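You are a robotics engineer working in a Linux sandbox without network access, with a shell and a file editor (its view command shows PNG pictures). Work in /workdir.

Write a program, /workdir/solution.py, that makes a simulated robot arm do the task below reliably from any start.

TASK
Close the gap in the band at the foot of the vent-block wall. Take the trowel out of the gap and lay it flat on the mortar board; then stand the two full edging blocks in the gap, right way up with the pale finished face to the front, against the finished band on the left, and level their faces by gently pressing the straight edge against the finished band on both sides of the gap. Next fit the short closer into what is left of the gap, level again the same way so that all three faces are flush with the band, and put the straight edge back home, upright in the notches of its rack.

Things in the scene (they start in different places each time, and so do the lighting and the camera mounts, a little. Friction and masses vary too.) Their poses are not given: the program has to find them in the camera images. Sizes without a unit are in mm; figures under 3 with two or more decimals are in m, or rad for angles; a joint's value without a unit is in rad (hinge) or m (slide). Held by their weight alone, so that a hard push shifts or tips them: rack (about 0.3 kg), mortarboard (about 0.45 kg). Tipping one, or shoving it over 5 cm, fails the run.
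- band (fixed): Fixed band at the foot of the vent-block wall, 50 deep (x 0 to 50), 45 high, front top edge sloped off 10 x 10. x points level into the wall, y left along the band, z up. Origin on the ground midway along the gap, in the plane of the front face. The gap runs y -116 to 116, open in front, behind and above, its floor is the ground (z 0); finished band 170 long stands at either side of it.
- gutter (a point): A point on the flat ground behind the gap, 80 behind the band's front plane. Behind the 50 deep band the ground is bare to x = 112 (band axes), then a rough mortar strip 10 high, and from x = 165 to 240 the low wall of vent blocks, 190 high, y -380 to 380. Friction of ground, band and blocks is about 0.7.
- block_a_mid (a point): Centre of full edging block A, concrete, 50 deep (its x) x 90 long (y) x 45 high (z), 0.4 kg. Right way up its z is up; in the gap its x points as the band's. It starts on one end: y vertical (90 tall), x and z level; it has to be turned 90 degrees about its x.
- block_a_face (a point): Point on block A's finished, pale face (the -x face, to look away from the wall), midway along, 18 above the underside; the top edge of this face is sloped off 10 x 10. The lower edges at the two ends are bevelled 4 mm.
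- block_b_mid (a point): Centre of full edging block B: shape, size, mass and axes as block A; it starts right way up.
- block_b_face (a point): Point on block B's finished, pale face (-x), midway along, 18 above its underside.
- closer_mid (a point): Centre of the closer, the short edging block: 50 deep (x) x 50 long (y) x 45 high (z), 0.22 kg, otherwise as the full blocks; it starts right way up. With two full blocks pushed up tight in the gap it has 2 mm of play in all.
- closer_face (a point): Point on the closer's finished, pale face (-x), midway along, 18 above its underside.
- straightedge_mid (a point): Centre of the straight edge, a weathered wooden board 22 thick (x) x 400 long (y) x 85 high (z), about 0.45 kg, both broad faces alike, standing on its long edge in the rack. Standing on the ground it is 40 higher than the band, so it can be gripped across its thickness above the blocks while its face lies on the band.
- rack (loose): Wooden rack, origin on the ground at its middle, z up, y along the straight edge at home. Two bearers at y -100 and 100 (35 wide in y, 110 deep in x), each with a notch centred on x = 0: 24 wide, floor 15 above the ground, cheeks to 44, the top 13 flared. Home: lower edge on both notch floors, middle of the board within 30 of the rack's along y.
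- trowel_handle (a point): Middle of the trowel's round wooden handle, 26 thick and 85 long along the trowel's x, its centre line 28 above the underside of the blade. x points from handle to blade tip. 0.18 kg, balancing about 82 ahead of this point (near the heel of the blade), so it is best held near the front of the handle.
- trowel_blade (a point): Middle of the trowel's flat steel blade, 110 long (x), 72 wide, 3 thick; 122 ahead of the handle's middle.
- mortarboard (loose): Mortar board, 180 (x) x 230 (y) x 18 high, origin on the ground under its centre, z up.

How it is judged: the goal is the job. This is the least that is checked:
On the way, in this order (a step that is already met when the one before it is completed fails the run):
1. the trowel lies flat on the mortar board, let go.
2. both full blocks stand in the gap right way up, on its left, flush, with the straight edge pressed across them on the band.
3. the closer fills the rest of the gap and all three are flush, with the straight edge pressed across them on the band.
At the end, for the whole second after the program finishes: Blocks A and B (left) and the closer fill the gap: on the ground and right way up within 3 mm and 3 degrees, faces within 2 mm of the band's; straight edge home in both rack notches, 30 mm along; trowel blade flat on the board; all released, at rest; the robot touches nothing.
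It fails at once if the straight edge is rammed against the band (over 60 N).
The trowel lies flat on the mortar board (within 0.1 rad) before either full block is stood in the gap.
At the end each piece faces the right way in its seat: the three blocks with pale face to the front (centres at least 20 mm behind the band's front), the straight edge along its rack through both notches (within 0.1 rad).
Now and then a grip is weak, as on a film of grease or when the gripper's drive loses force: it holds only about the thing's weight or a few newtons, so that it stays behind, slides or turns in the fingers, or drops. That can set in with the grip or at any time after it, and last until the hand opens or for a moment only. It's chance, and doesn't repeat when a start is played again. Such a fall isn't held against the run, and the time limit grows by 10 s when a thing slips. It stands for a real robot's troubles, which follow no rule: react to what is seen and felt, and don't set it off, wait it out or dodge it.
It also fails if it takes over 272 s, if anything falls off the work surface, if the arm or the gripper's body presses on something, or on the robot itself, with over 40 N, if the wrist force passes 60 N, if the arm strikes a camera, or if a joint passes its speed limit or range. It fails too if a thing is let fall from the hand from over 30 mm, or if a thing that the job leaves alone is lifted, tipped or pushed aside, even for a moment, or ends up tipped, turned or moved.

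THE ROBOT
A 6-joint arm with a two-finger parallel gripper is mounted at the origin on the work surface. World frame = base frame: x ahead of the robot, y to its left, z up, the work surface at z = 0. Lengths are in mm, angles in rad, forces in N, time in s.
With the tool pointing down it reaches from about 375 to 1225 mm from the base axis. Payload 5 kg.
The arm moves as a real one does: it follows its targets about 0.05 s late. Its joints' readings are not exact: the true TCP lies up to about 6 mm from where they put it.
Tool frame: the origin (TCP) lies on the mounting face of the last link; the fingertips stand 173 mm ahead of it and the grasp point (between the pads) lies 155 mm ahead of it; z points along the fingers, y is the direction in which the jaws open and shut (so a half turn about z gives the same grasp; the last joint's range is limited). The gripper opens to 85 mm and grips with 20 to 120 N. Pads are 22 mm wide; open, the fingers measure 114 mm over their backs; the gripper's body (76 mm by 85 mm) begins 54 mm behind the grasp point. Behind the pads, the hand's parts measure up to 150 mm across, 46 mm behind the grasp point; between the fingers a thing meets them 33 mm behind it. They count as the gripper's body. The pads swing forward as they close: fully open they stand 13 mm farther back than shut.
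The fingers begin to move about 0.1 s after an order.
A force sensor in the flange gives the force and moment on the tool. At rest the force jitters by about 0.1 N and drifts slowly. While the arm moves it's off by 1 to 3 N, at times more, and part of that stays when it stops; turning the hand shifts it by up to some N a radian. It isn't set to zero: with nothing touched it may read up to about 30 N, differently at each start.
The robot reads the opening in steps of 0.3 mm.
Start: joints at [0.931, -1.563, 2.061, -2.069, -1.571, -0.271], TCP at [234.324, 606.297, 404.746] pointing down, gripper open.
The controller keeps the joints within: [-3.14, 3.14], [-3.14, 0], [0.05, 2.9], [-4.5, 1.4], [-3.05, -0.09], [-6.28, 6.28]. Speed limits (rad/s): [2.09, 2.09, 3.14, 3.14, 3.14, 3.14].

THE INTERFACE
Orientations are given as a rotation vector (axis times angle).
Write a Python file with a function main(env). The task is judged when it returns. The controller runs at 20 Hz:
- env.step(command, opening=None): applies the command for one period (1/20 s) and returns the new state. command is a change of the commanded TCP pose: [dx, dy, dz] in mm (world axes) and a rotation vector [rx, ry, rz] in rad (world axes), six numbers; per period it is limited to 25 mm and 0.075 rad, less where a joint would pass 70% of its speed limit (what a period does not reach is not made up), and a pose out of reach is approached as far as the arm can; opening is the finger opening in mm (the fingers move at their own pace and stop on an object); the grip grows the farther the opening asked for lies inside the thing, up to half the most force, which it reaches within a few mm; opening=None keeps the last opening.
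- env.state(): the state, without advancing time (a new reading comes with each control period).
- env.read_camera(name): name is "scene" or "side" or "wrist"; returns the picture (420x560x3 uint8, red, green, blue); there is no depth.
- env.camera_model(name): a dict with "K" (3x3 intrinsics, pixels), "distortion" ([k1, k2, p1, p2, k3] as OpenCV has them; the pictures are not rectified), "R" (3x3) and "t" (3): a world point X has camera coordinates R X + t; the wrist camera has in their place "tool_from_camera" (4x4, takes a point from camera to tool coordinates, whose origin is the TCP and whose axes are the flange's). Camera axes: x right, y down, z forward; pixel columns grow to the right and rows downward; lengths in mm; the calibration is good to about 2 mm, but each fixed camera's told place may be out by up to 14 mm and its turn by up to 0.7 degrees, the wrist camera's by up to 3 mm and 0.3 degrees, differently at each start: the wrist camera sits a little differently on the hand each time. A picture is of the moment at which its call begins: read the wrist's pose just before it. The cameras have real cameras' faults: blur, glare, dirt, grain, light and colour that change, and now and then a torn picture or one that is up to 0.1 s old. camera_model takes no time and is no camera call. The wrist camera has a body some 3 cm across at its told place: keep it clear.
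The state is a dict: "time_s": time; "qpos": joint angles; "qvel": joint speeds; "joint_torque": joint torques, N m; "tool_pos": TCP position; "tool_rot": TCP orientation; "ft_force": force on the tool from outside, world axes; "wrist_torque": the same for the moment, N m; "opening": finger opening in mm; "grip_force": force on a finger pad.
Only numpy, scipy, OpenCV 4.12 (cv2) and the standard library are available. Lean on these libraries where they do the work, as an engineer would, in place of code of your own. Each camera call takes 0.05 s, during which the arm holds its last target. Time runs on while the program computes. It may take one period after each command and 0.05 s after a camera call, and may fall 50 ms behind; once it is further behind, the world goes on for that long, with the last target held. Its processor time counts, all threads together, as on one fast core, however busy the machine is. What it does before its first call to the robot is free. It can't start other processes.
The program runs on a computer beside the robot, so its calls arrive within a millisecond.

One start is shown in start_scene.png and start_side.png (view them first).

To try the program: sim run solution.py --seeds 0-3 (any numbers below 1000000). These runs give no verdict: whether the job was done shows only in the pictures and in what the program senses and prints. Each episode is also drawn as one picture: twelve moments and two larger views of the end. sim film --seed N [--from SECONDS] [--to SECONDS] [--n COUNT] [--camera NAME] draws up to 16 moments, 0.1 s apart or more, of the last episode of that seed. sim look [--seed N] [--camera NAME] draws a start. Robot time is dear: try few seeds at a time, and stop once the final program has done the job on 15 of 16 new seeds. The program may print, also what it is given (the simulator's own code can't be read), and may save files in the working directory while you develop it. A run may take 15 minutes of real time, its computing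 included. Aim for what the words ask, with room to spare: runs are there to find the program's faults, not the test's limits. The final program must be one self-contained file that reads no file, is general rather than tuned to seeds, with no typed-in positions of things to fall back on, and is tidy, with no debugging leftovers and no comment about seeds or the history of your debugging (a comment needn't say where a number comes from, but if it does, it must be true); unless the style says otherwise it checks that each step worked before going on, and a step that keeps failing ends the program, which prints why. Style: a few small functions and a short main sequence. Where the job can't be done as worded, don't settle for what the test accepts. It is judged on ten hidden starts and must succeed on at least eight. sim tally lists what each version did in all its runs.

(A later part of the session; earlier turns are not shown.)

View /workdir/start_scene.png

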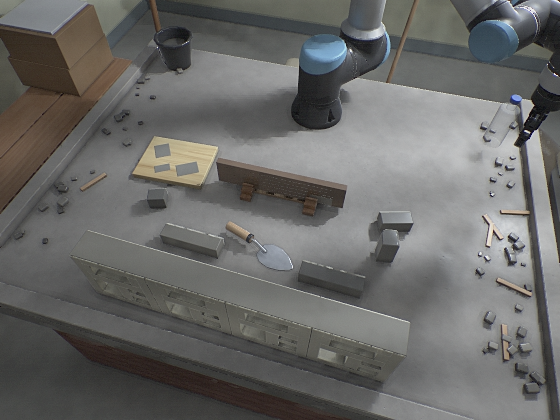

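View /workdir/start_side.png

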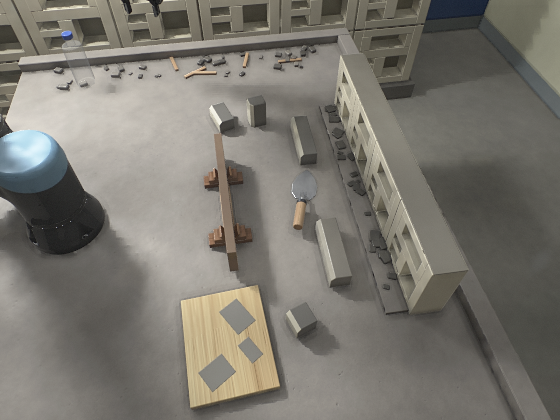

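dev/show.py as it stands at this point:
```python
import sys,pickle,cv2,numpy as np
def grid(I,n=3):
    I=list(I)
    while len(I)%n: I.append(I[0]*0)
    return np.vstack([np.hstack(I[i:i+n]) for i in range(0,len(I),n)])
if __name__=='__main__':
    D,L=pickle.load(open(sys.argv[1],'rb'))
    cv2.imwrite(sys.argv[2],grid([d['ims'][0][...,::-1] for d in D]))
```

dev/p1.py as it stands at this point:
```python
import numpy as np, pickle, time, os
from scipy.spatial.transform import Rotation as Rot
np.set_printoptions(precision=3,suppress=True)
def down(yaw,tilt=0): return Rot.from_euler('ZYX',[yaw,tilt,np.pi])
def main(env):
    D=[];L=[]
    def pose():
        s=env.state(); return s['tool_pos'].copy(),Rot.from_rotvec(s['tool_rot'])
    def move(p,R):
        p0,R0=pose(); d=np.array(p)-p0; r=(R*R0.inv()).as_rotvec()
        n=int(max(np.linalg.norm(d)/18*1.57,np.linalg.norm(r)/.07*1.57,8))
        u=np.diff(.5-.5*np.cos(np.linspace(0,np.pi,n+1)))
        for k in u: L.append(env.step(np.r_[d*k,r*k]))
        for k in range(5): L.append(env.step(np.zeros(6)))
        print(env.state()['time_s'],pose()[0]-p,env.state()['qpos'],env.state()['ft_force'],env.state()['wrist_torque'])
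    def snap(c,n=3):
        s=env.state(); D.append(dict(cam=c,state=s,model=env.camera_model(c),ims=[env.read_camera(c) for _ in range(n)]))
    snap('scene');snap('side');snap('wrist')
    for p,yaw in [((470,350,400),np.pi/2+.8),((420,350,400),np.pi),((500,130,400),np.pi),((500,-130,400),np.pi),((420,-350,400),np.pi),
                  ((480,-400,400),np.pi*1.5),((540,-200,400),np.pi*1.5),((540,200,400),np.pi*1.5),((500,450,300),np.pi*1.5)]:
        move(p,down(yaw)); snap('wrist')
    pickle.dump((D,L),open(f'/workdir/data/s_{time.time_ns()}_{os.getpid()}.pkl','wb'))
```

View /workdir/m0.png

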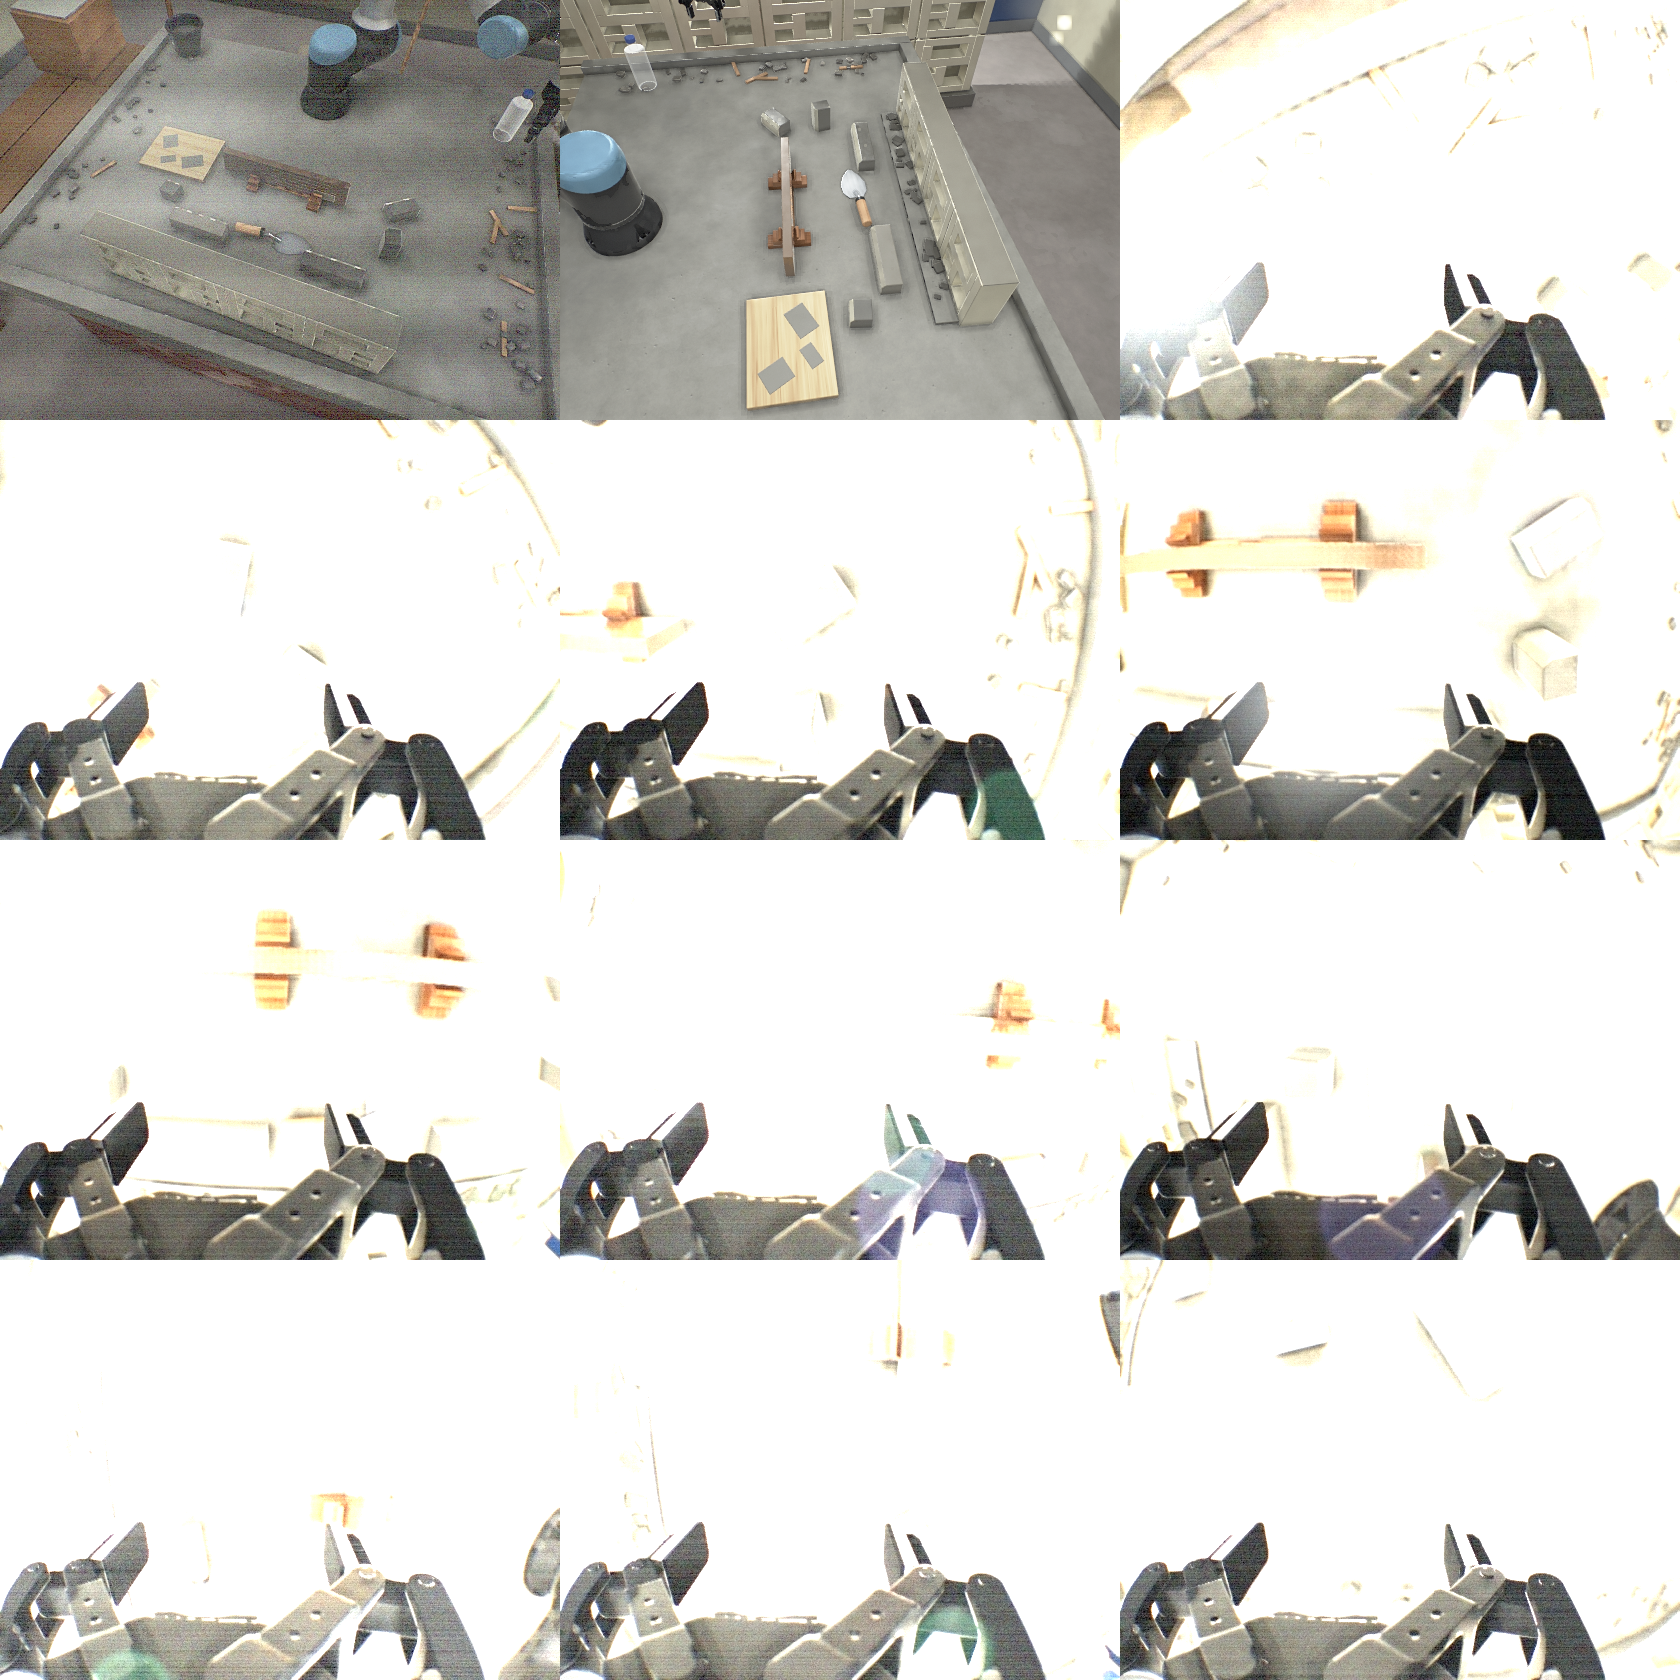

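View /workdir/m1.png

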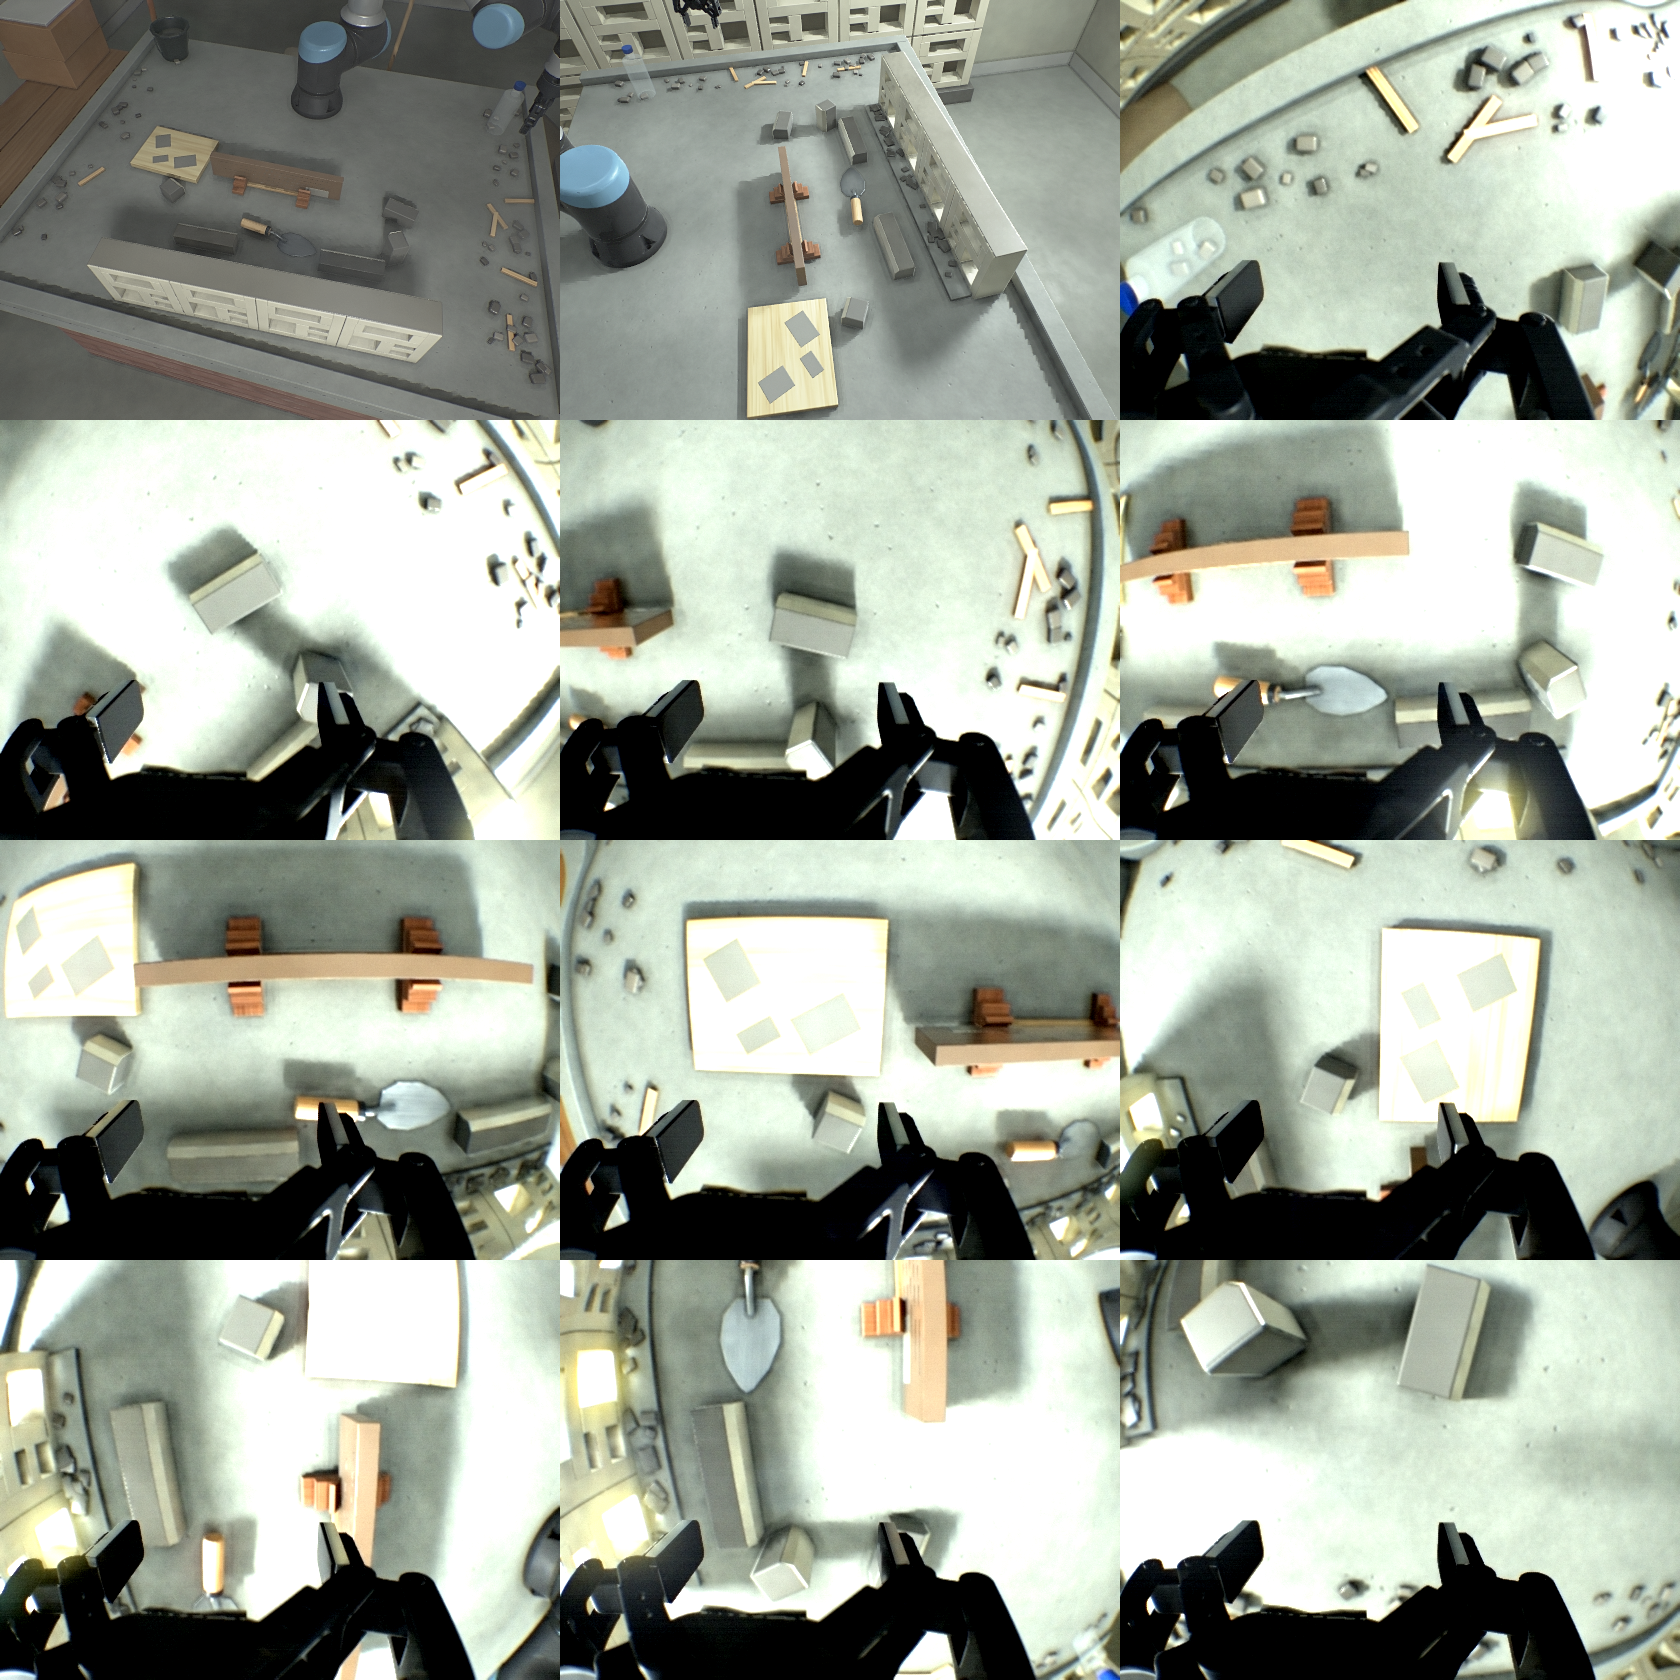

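```bash
cd /workdir; rm pics/look_*; for s in $(seq 2 17); do sim look --seed $s --camera wrist; done | awk '{print $2}' > w.txt;  for s in $(seq 2 13); do sim look --seed $s --camera side; done | awk '{print $2}' > s.txt; python3 -c "
import cv2,sys;sys.path.append('dev')
from show import grid
cv2.imwrite('m0.png',cv2.resize(grid([cv2.imread(l.strip()) for l in open('w.txt')],4),None,fx=.6,fy=.6,interpolation=cv2.INTER_AREA))
cv2.imwrite('m1.png',grid([cv2.imread(l.strip()) for l in open('s.txt')],3))
"
```

View /workdir/m0.png

View /workdir/m1.png

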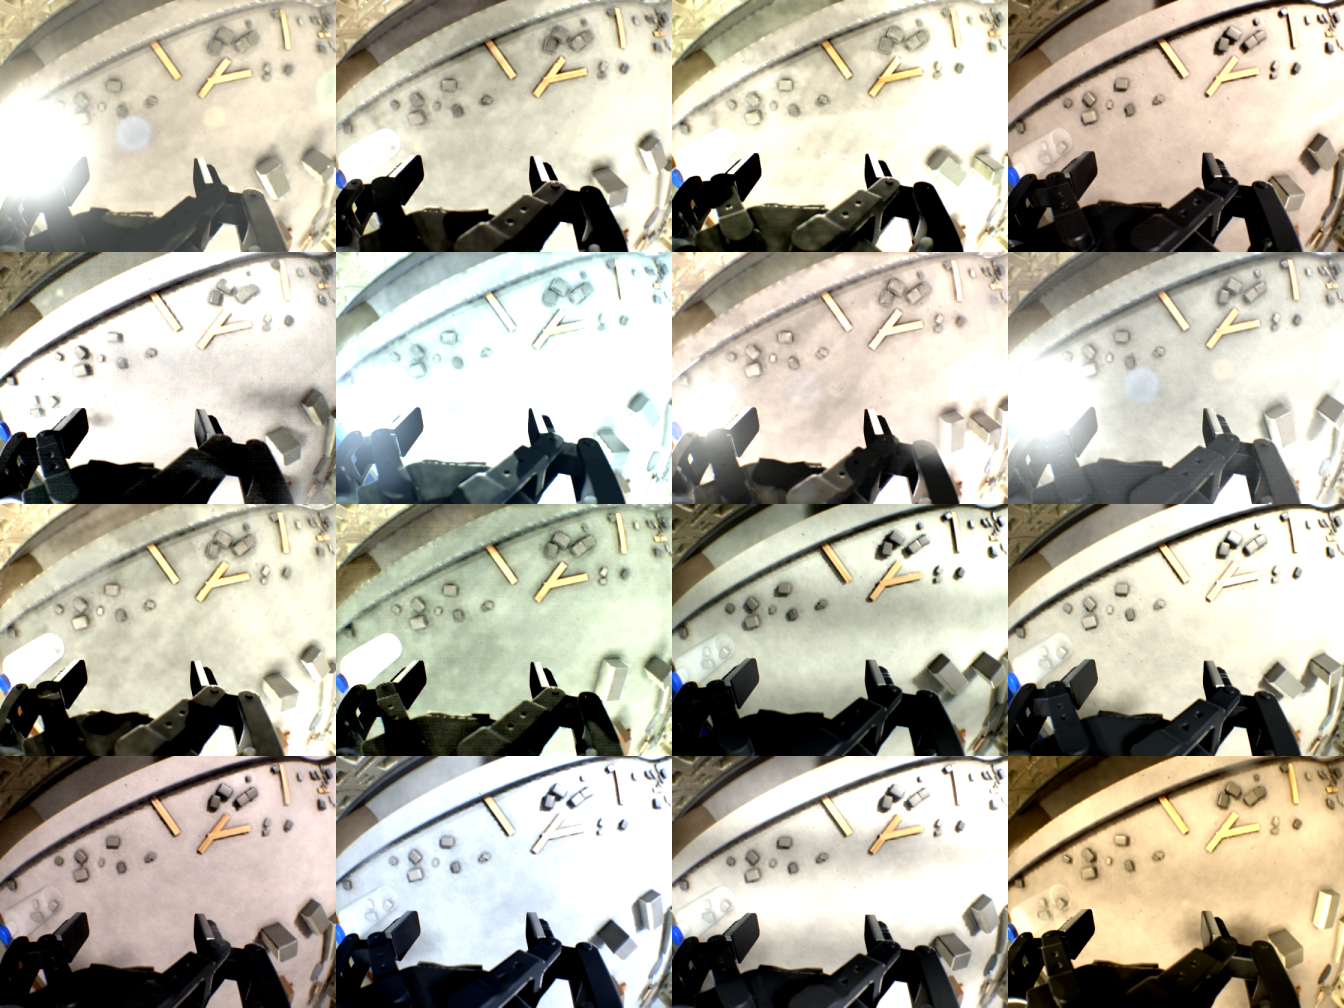

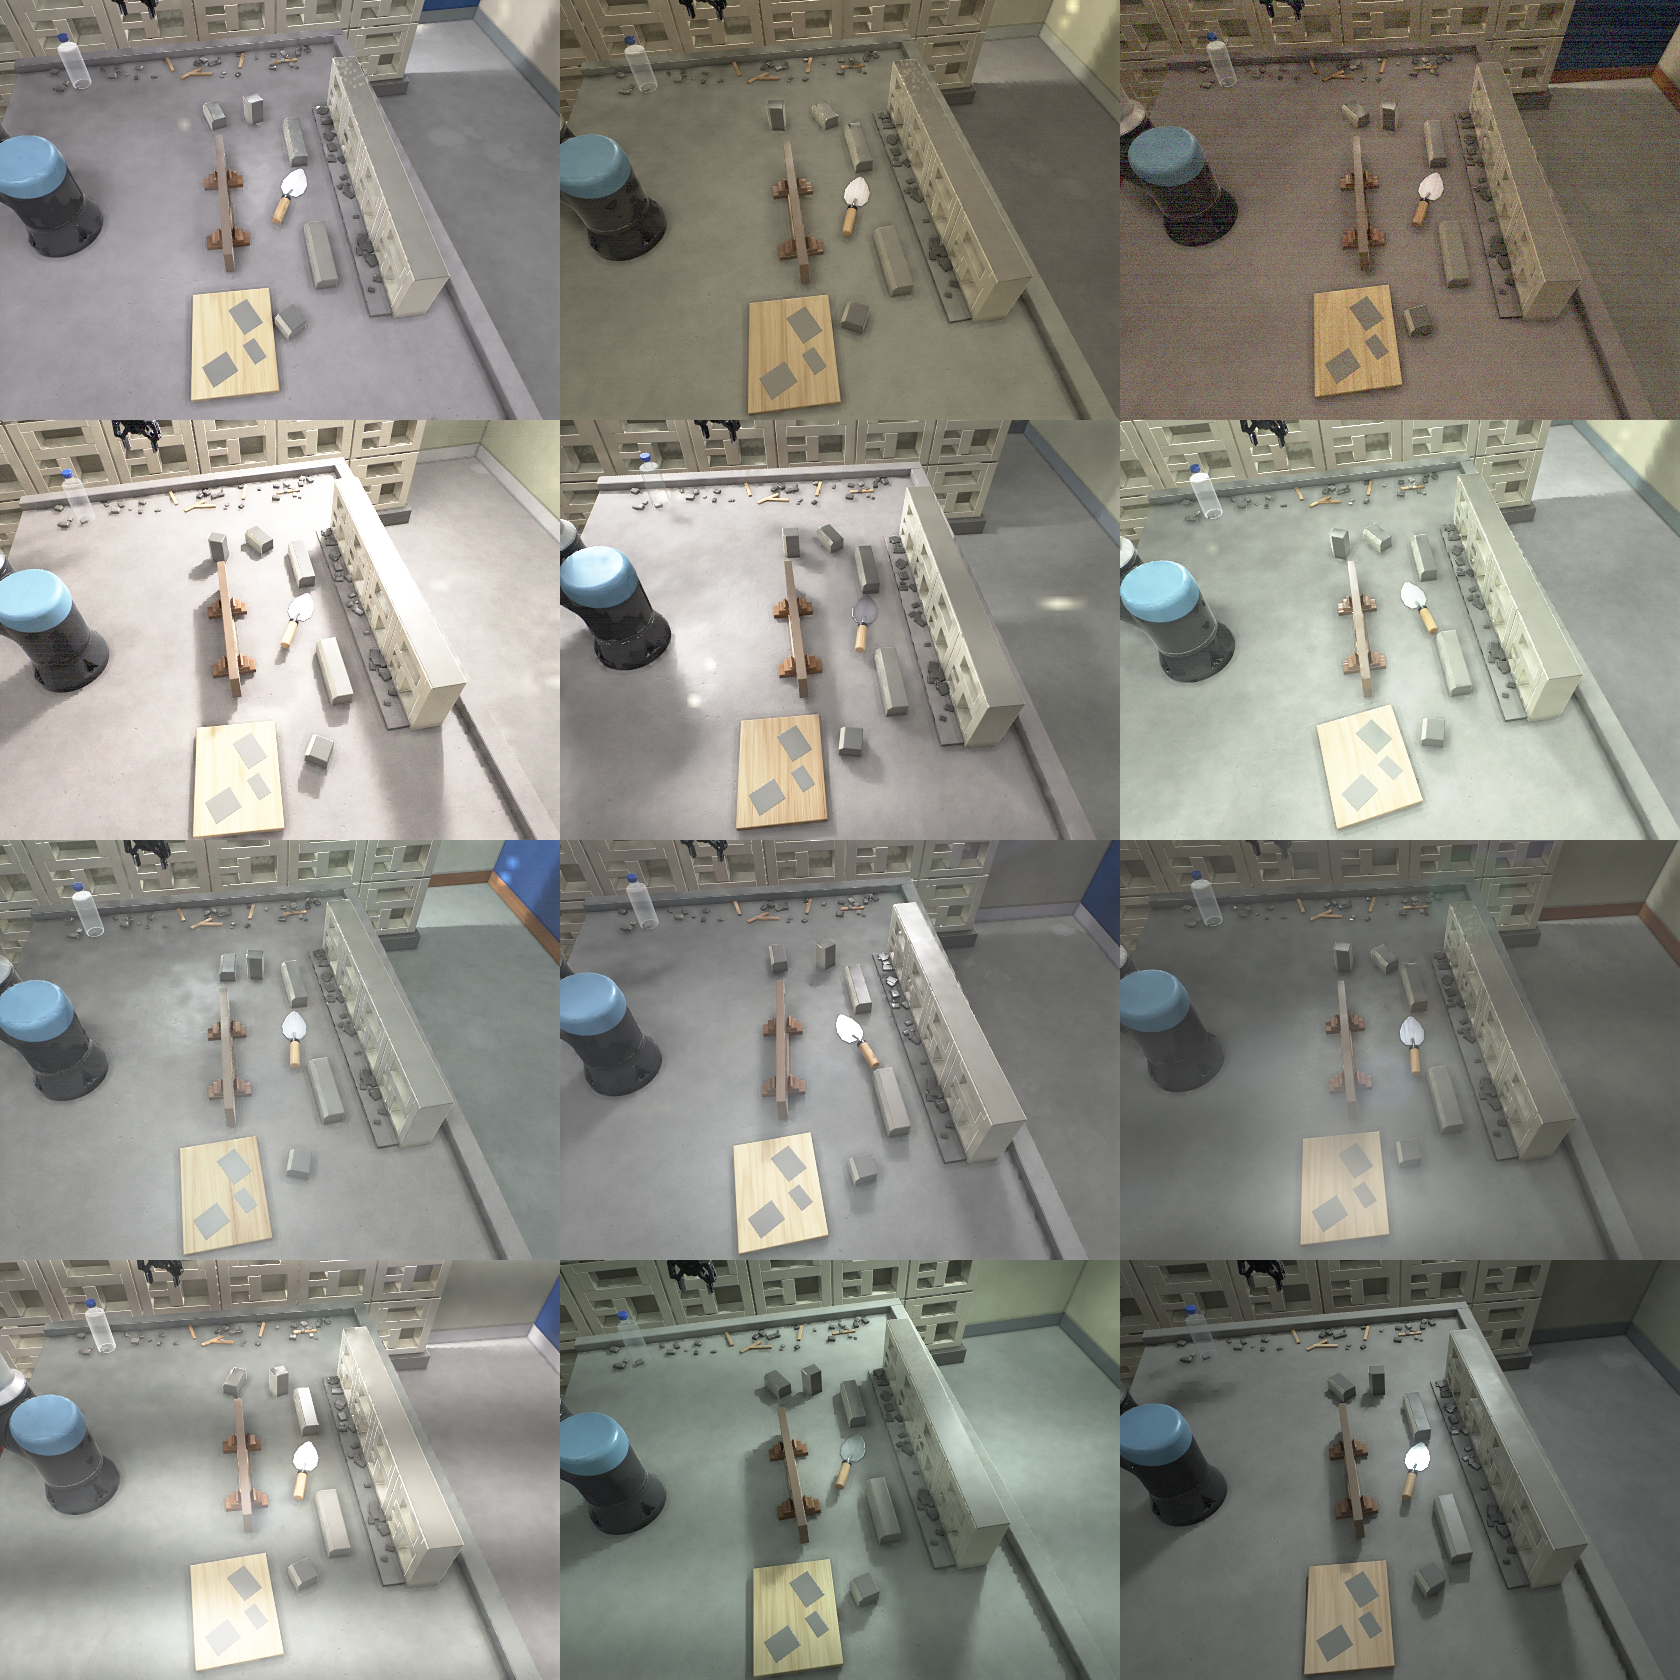

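```bash
cd /workdir; python3 - <<'E'
s=open('dev/p1.py').read()
a=s.index("    snap('scene')"); b=s.index("    pickle.dump")
s=s[:a]+'''    def look(t,yaw,tx,ty,d):
        R=Rot.from_euler('xy',[tx,ty])*down(yaw)
        move(np.array(t)-R.apply([68,24,32+d]),R); snap('wrist')
    h=np.pi/2
    look((480,340,30),h,0,0,350)
    look((480,340,30),h,0,-.55,350)
    look((480,340,30),h,-.55,0,350)
    look((480,340,30),h,.55,0,350)
    look((550,330,30),h,0,0,260)
    for k in range(20): env.step(np.zeros(6),0)
    snap('wrist')
    for k in range(20): env.step(np.zeros(6),85)
    look((640,120,30),h,0,-.5,330)
    look((640,0,30),h,0,0,260)
    look((640,-120,30),h,0,-.5,330)
    look((550,-340,30),h,0,0,220)
    look((550,-340,30),h,0,-.6,250)
    look((550,-340,30),h,-.6,0,250)
'''+s[b:].replace("/s_","/e_")
open('dev/p2.py','w').write(s)
E
sim run dev/p2.py --seeds 0; python3 dev/show.py data/e_* m0.png
```

View /workdir/m0.png

```text
seed 0: ran (19.71 s, 0.06 s of it while the program computed)
  peaks (forces smoothed over 0.04 s; joint_speed as a share of its limit): {'wrist_N': 2.45, 'joint_speed': 0.54}
  printed:
    1.95 [ 0.016 -0.019  0.   ] [ 0.204 -1.786  2.242 -2.026 -1.571 -1.367] [  6.331  19.518 -32.179] [ 0.57  -0.512 -0.199]
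    3.3083 [-0.032  0.016  0.   ] [ 0.397 -2.023  2.68  -2.743 -1.774 -1.228] [  7.327  18.88  -32.793] [0.563 1.151 0.173]
    4.9583 [ 0.024  0.02  -0.023] [ 0.624 -1.464  1.935 -1.699 -2.009 -0.87 ] [  5.787  17.006 -37.131] [ 2.166 -0.533 -0.063]
    7.1083 [ 0.008 -0.037 -0.005] [-0.344 -1.839  2.452 -1.979 -1.056 -1.969] [  5.567  18.826 -26.467] [-1.083 -0.393 -0.293]
    8.3083 [-0.009  0.068 -0.023] [ 0.162 -1.58   2.252 -2.243 -1.571 -1.409] [  5.716  18.879 -31.392] [ 0.549 -0.491 -0.191]
    11.8083 [-0.01  -0.045  0.01 ] [-0.326 -1.862  2.602 -2.788 -1.417 -1.859] [  6.791  19.333 -32.446] [0.594 1.02  0.143]
    13.1083 [ 0.028 -0.015 -0.027] [-0.395 -1.526  2.197 -2.241 -1.571 -1.965] [  6.104  18.955 -31.55 ] [ 0.555 -0.494 -0.195]
    14.4083 [-0.041 -0.041  0.016] [-0.864 -1.809  2.534 -2.636 -1.198 -2.37 ] [  6.587  19.097 -32.37 ] [0.57  1.018 0.135]
    15.8083 [ 0.015 -0.019 -0.038] [-0.924 -1.403  2.147 -2.315 -1.571 -2.495] [  6.664  19.224 -31.626] [ 0.572 -0.527 -0.202]
    16.8583 [-0.066 -0.032 -0.002] [-1.277 -1.509  2.478 -2.735 -1.    -2.79 ] [  6.906  19.24  -32.895] [0.565 1.305 0.215]
    18.2583 [0.038 0.055 0.002] [-0.634 -1.49   2.369 -2.835 -2.043 -2.299] [  6.083  16.692 -37.091] [ 2.288 -0.531 -0.053]
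seed 0 drawn, picture: /workdir/pics/film_5_0.png
1 run
```

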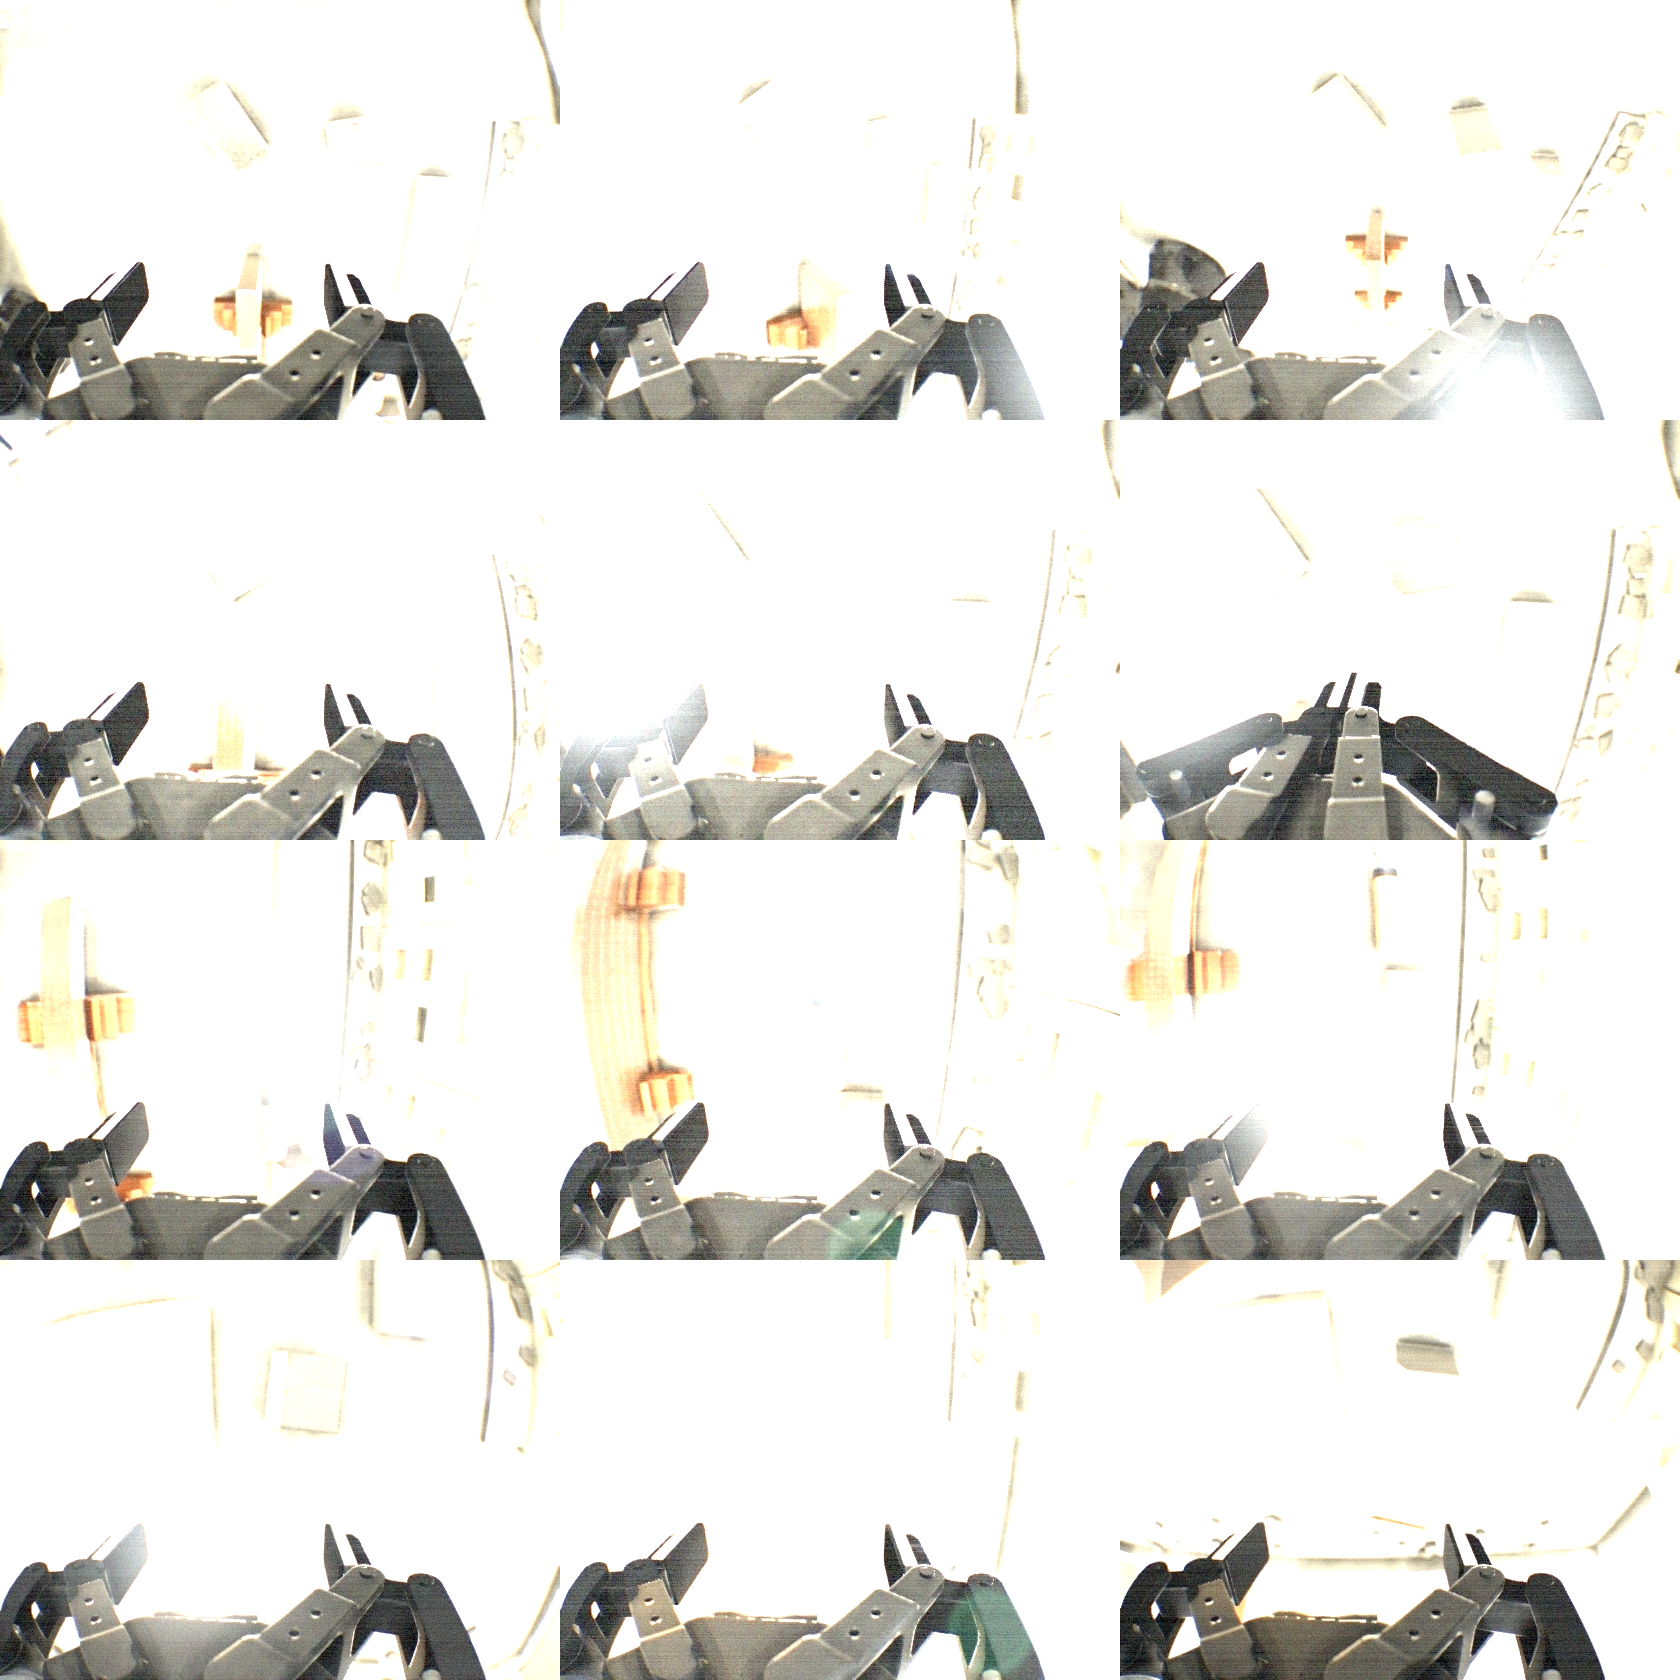

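```bash
cd /workdir; rm data/*; python3 - <<'E'
s=open('dev/p1.py').read()
a=s.index("    snap('scene')"); b=s.index("    pickle.dump")
s=s[:a]+'''    def look(t,yaw,d=380):
        R=down(yaw)
        move(np.array(t)-R.apply([68,24,32+d]),R); snap('wrist',3)
    snap('scene',6);snap('side',6)
    look((500,370,30),1.57)
    look((560,130,30),2.4)
    look((500,-330,30),3.14)
    look((560,-100,30),1.57)
'''+s[b:]
s=s.replace("        print(env.state()['time_s'],pose","        #").replace("    pickle.dump((D,L),open(f'/workdir/data/s_{time.time_ns()}_{os.getpid()}.pkl','wb'))","    f=f'/workdir/data/s_{time.time_ns()}.pkl';pickle.dump((D,L),open(f,'wb'));print('FILE',f)")
open('dev/p3.py','w').write(s)
E
sim run dev/p3.py --seeds 0-11 > log.txt; grep seed log.txt | head -3; awk '/^seed [0-9]+:/{s=$2; sub(":","",s)} /FILE/{print "mv "$2" data/s"s".pkl"}' log.txt | sh; ls data
python3 - <<'E'
import pickle,cv2,numpy as np,sys
sys.path.append('dev')
from show import grid
I=[]
for s in (2,6,7):
    D,L=pickle.load(open(f'data/s{s}.pkl','rb'))
    I+=[np.mean(d['ims'],0).astype('u1')[...,::-1] for d in D[2:]]
    print([[round(i.mean()) for i in d['ims']] for d in D])
cv2.imwrite('m0.png',grid(I,4))
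E
```

View /workdir/m0.png

```text
seed 0: ran (9.85 s)
seed 1: ran (9.85 s)
seed 2: ran (9.85 s)
s0.pkl
s1.pkl
s10.pkl
s11.pkl
s2.pkl
s3.pkl
s4.pkl
s5.pkl
s6.pkl
s7.pkl
s8.pkl
s9.pkl
[[104, 104, 105, 109, 105, 105], [145, 146, 145, 142, 145, 148], [196, 199, 196], [195, 182, 199], [170, 170, 170], [198, 185, 185]]
[[121, 121, 122, 121, 121, 121], [147, 144, 146, 146, 146, 146], [171, 189, 197], [176, 177, 178], [172, 177, 159], [172, 175, 174]]
[[86, 86, 86, 86, 83, 86], [176, 176, 174, 176, 176, 176], [191, 207, 188], [186, 207, 190], [171, 166, 153], [180, 180, 181]]
```

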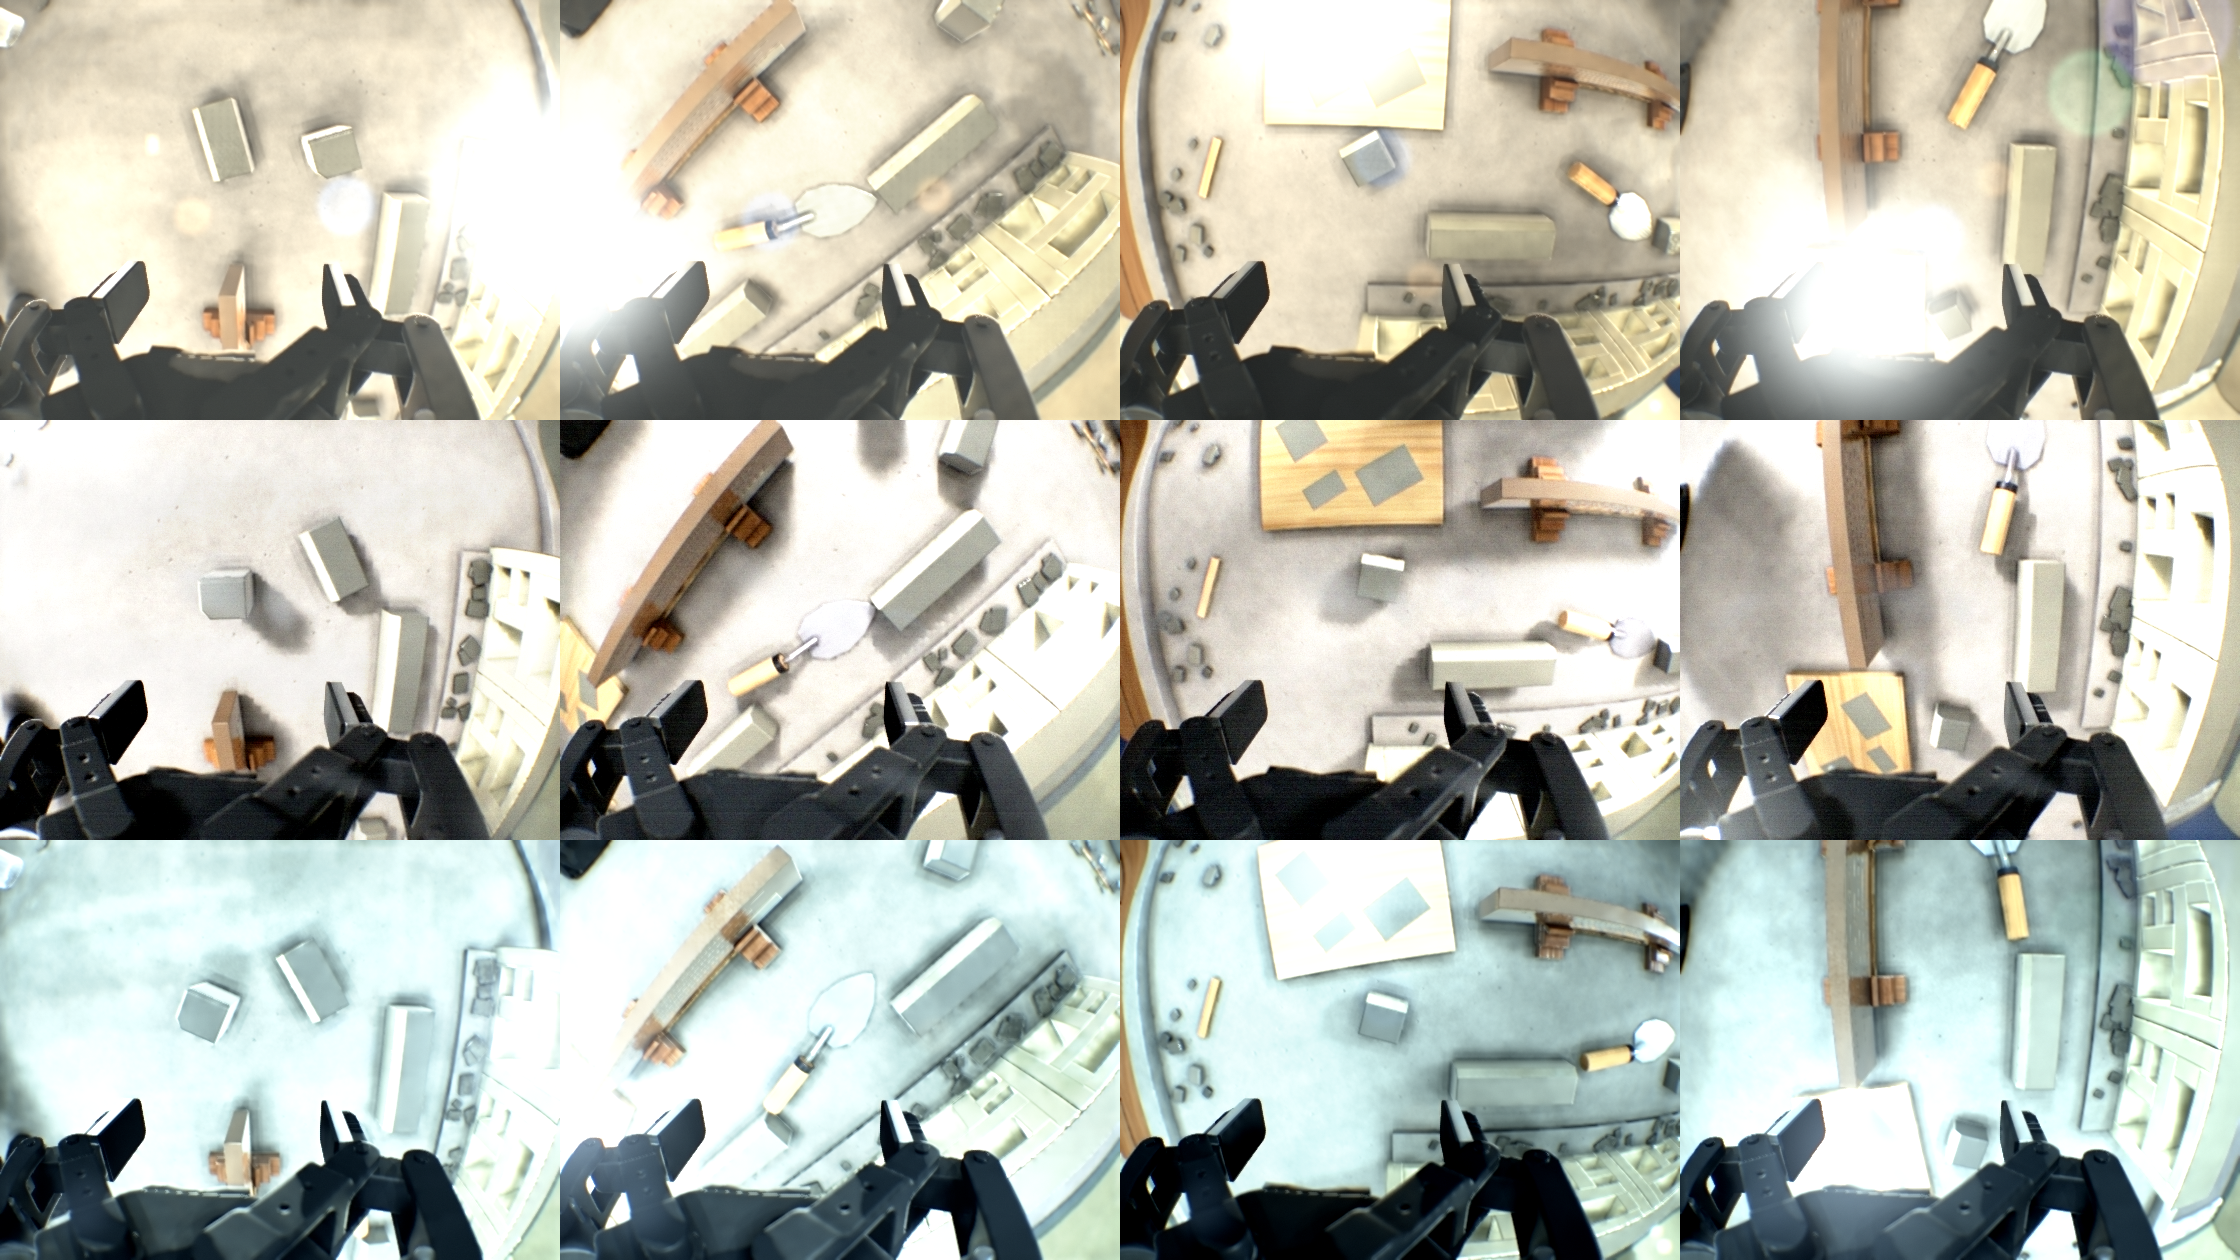

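```bash
cd /workdir; cat > dev/o2.py <<'E'
import pickle,cv2,numpy as np
from scipy.spatial.transform import Rotation as Rot
def ortho(d,z,x0,x1,y0,y1,s):
    m=d['model'];st=d['state'];T=np.eye(4);T[:3,:3]=Rot.from_rotvec(st['tool_rot']).as_matrix();T[:3,3]=st['tool_pos'];T=T@m['tool_from_camera']
    X,Y=np.meshgrid(np.arange(x0,x1,s),np.arange(y1,y0,-s));P=(np.stack([X,Y,X*0+z],-1)-T[:3,3])@T[:3,:3]
    u=P[...,:2]/P[...,2:];r=(u**2).sum(-1,keepdims=True);u=u*(1-.1998*r+.02*r*r);u=u*np.diag(m['K'])[:2]+m['K'][:2,2]
    o=cv2.remap(np.mean(d['ims'],0).astype('u1')[...,::-1],u.astype('f4'),None,cv2.INTER_CUBIC)
    for x in range(x0,x1,20):
        for y in range(y0,y1,20): cv2.circle(o,(int((x-x0)/s),int((y1-y)/s)),1,(0,0,255),-1)
    return o
D,_=pickle.load(open('data/s1.pkl','rb'))
cv2.imwrite('m0.png',np.hstack([ortho(D[3],2,540,720,-120,180,.333),ortho(D[5],28,540,720,-120,180,.333),ortho(D[3],20,380,560,-120,180,.333)]))
E
python3 dev/o2.py
```

View /workdir/m0.png

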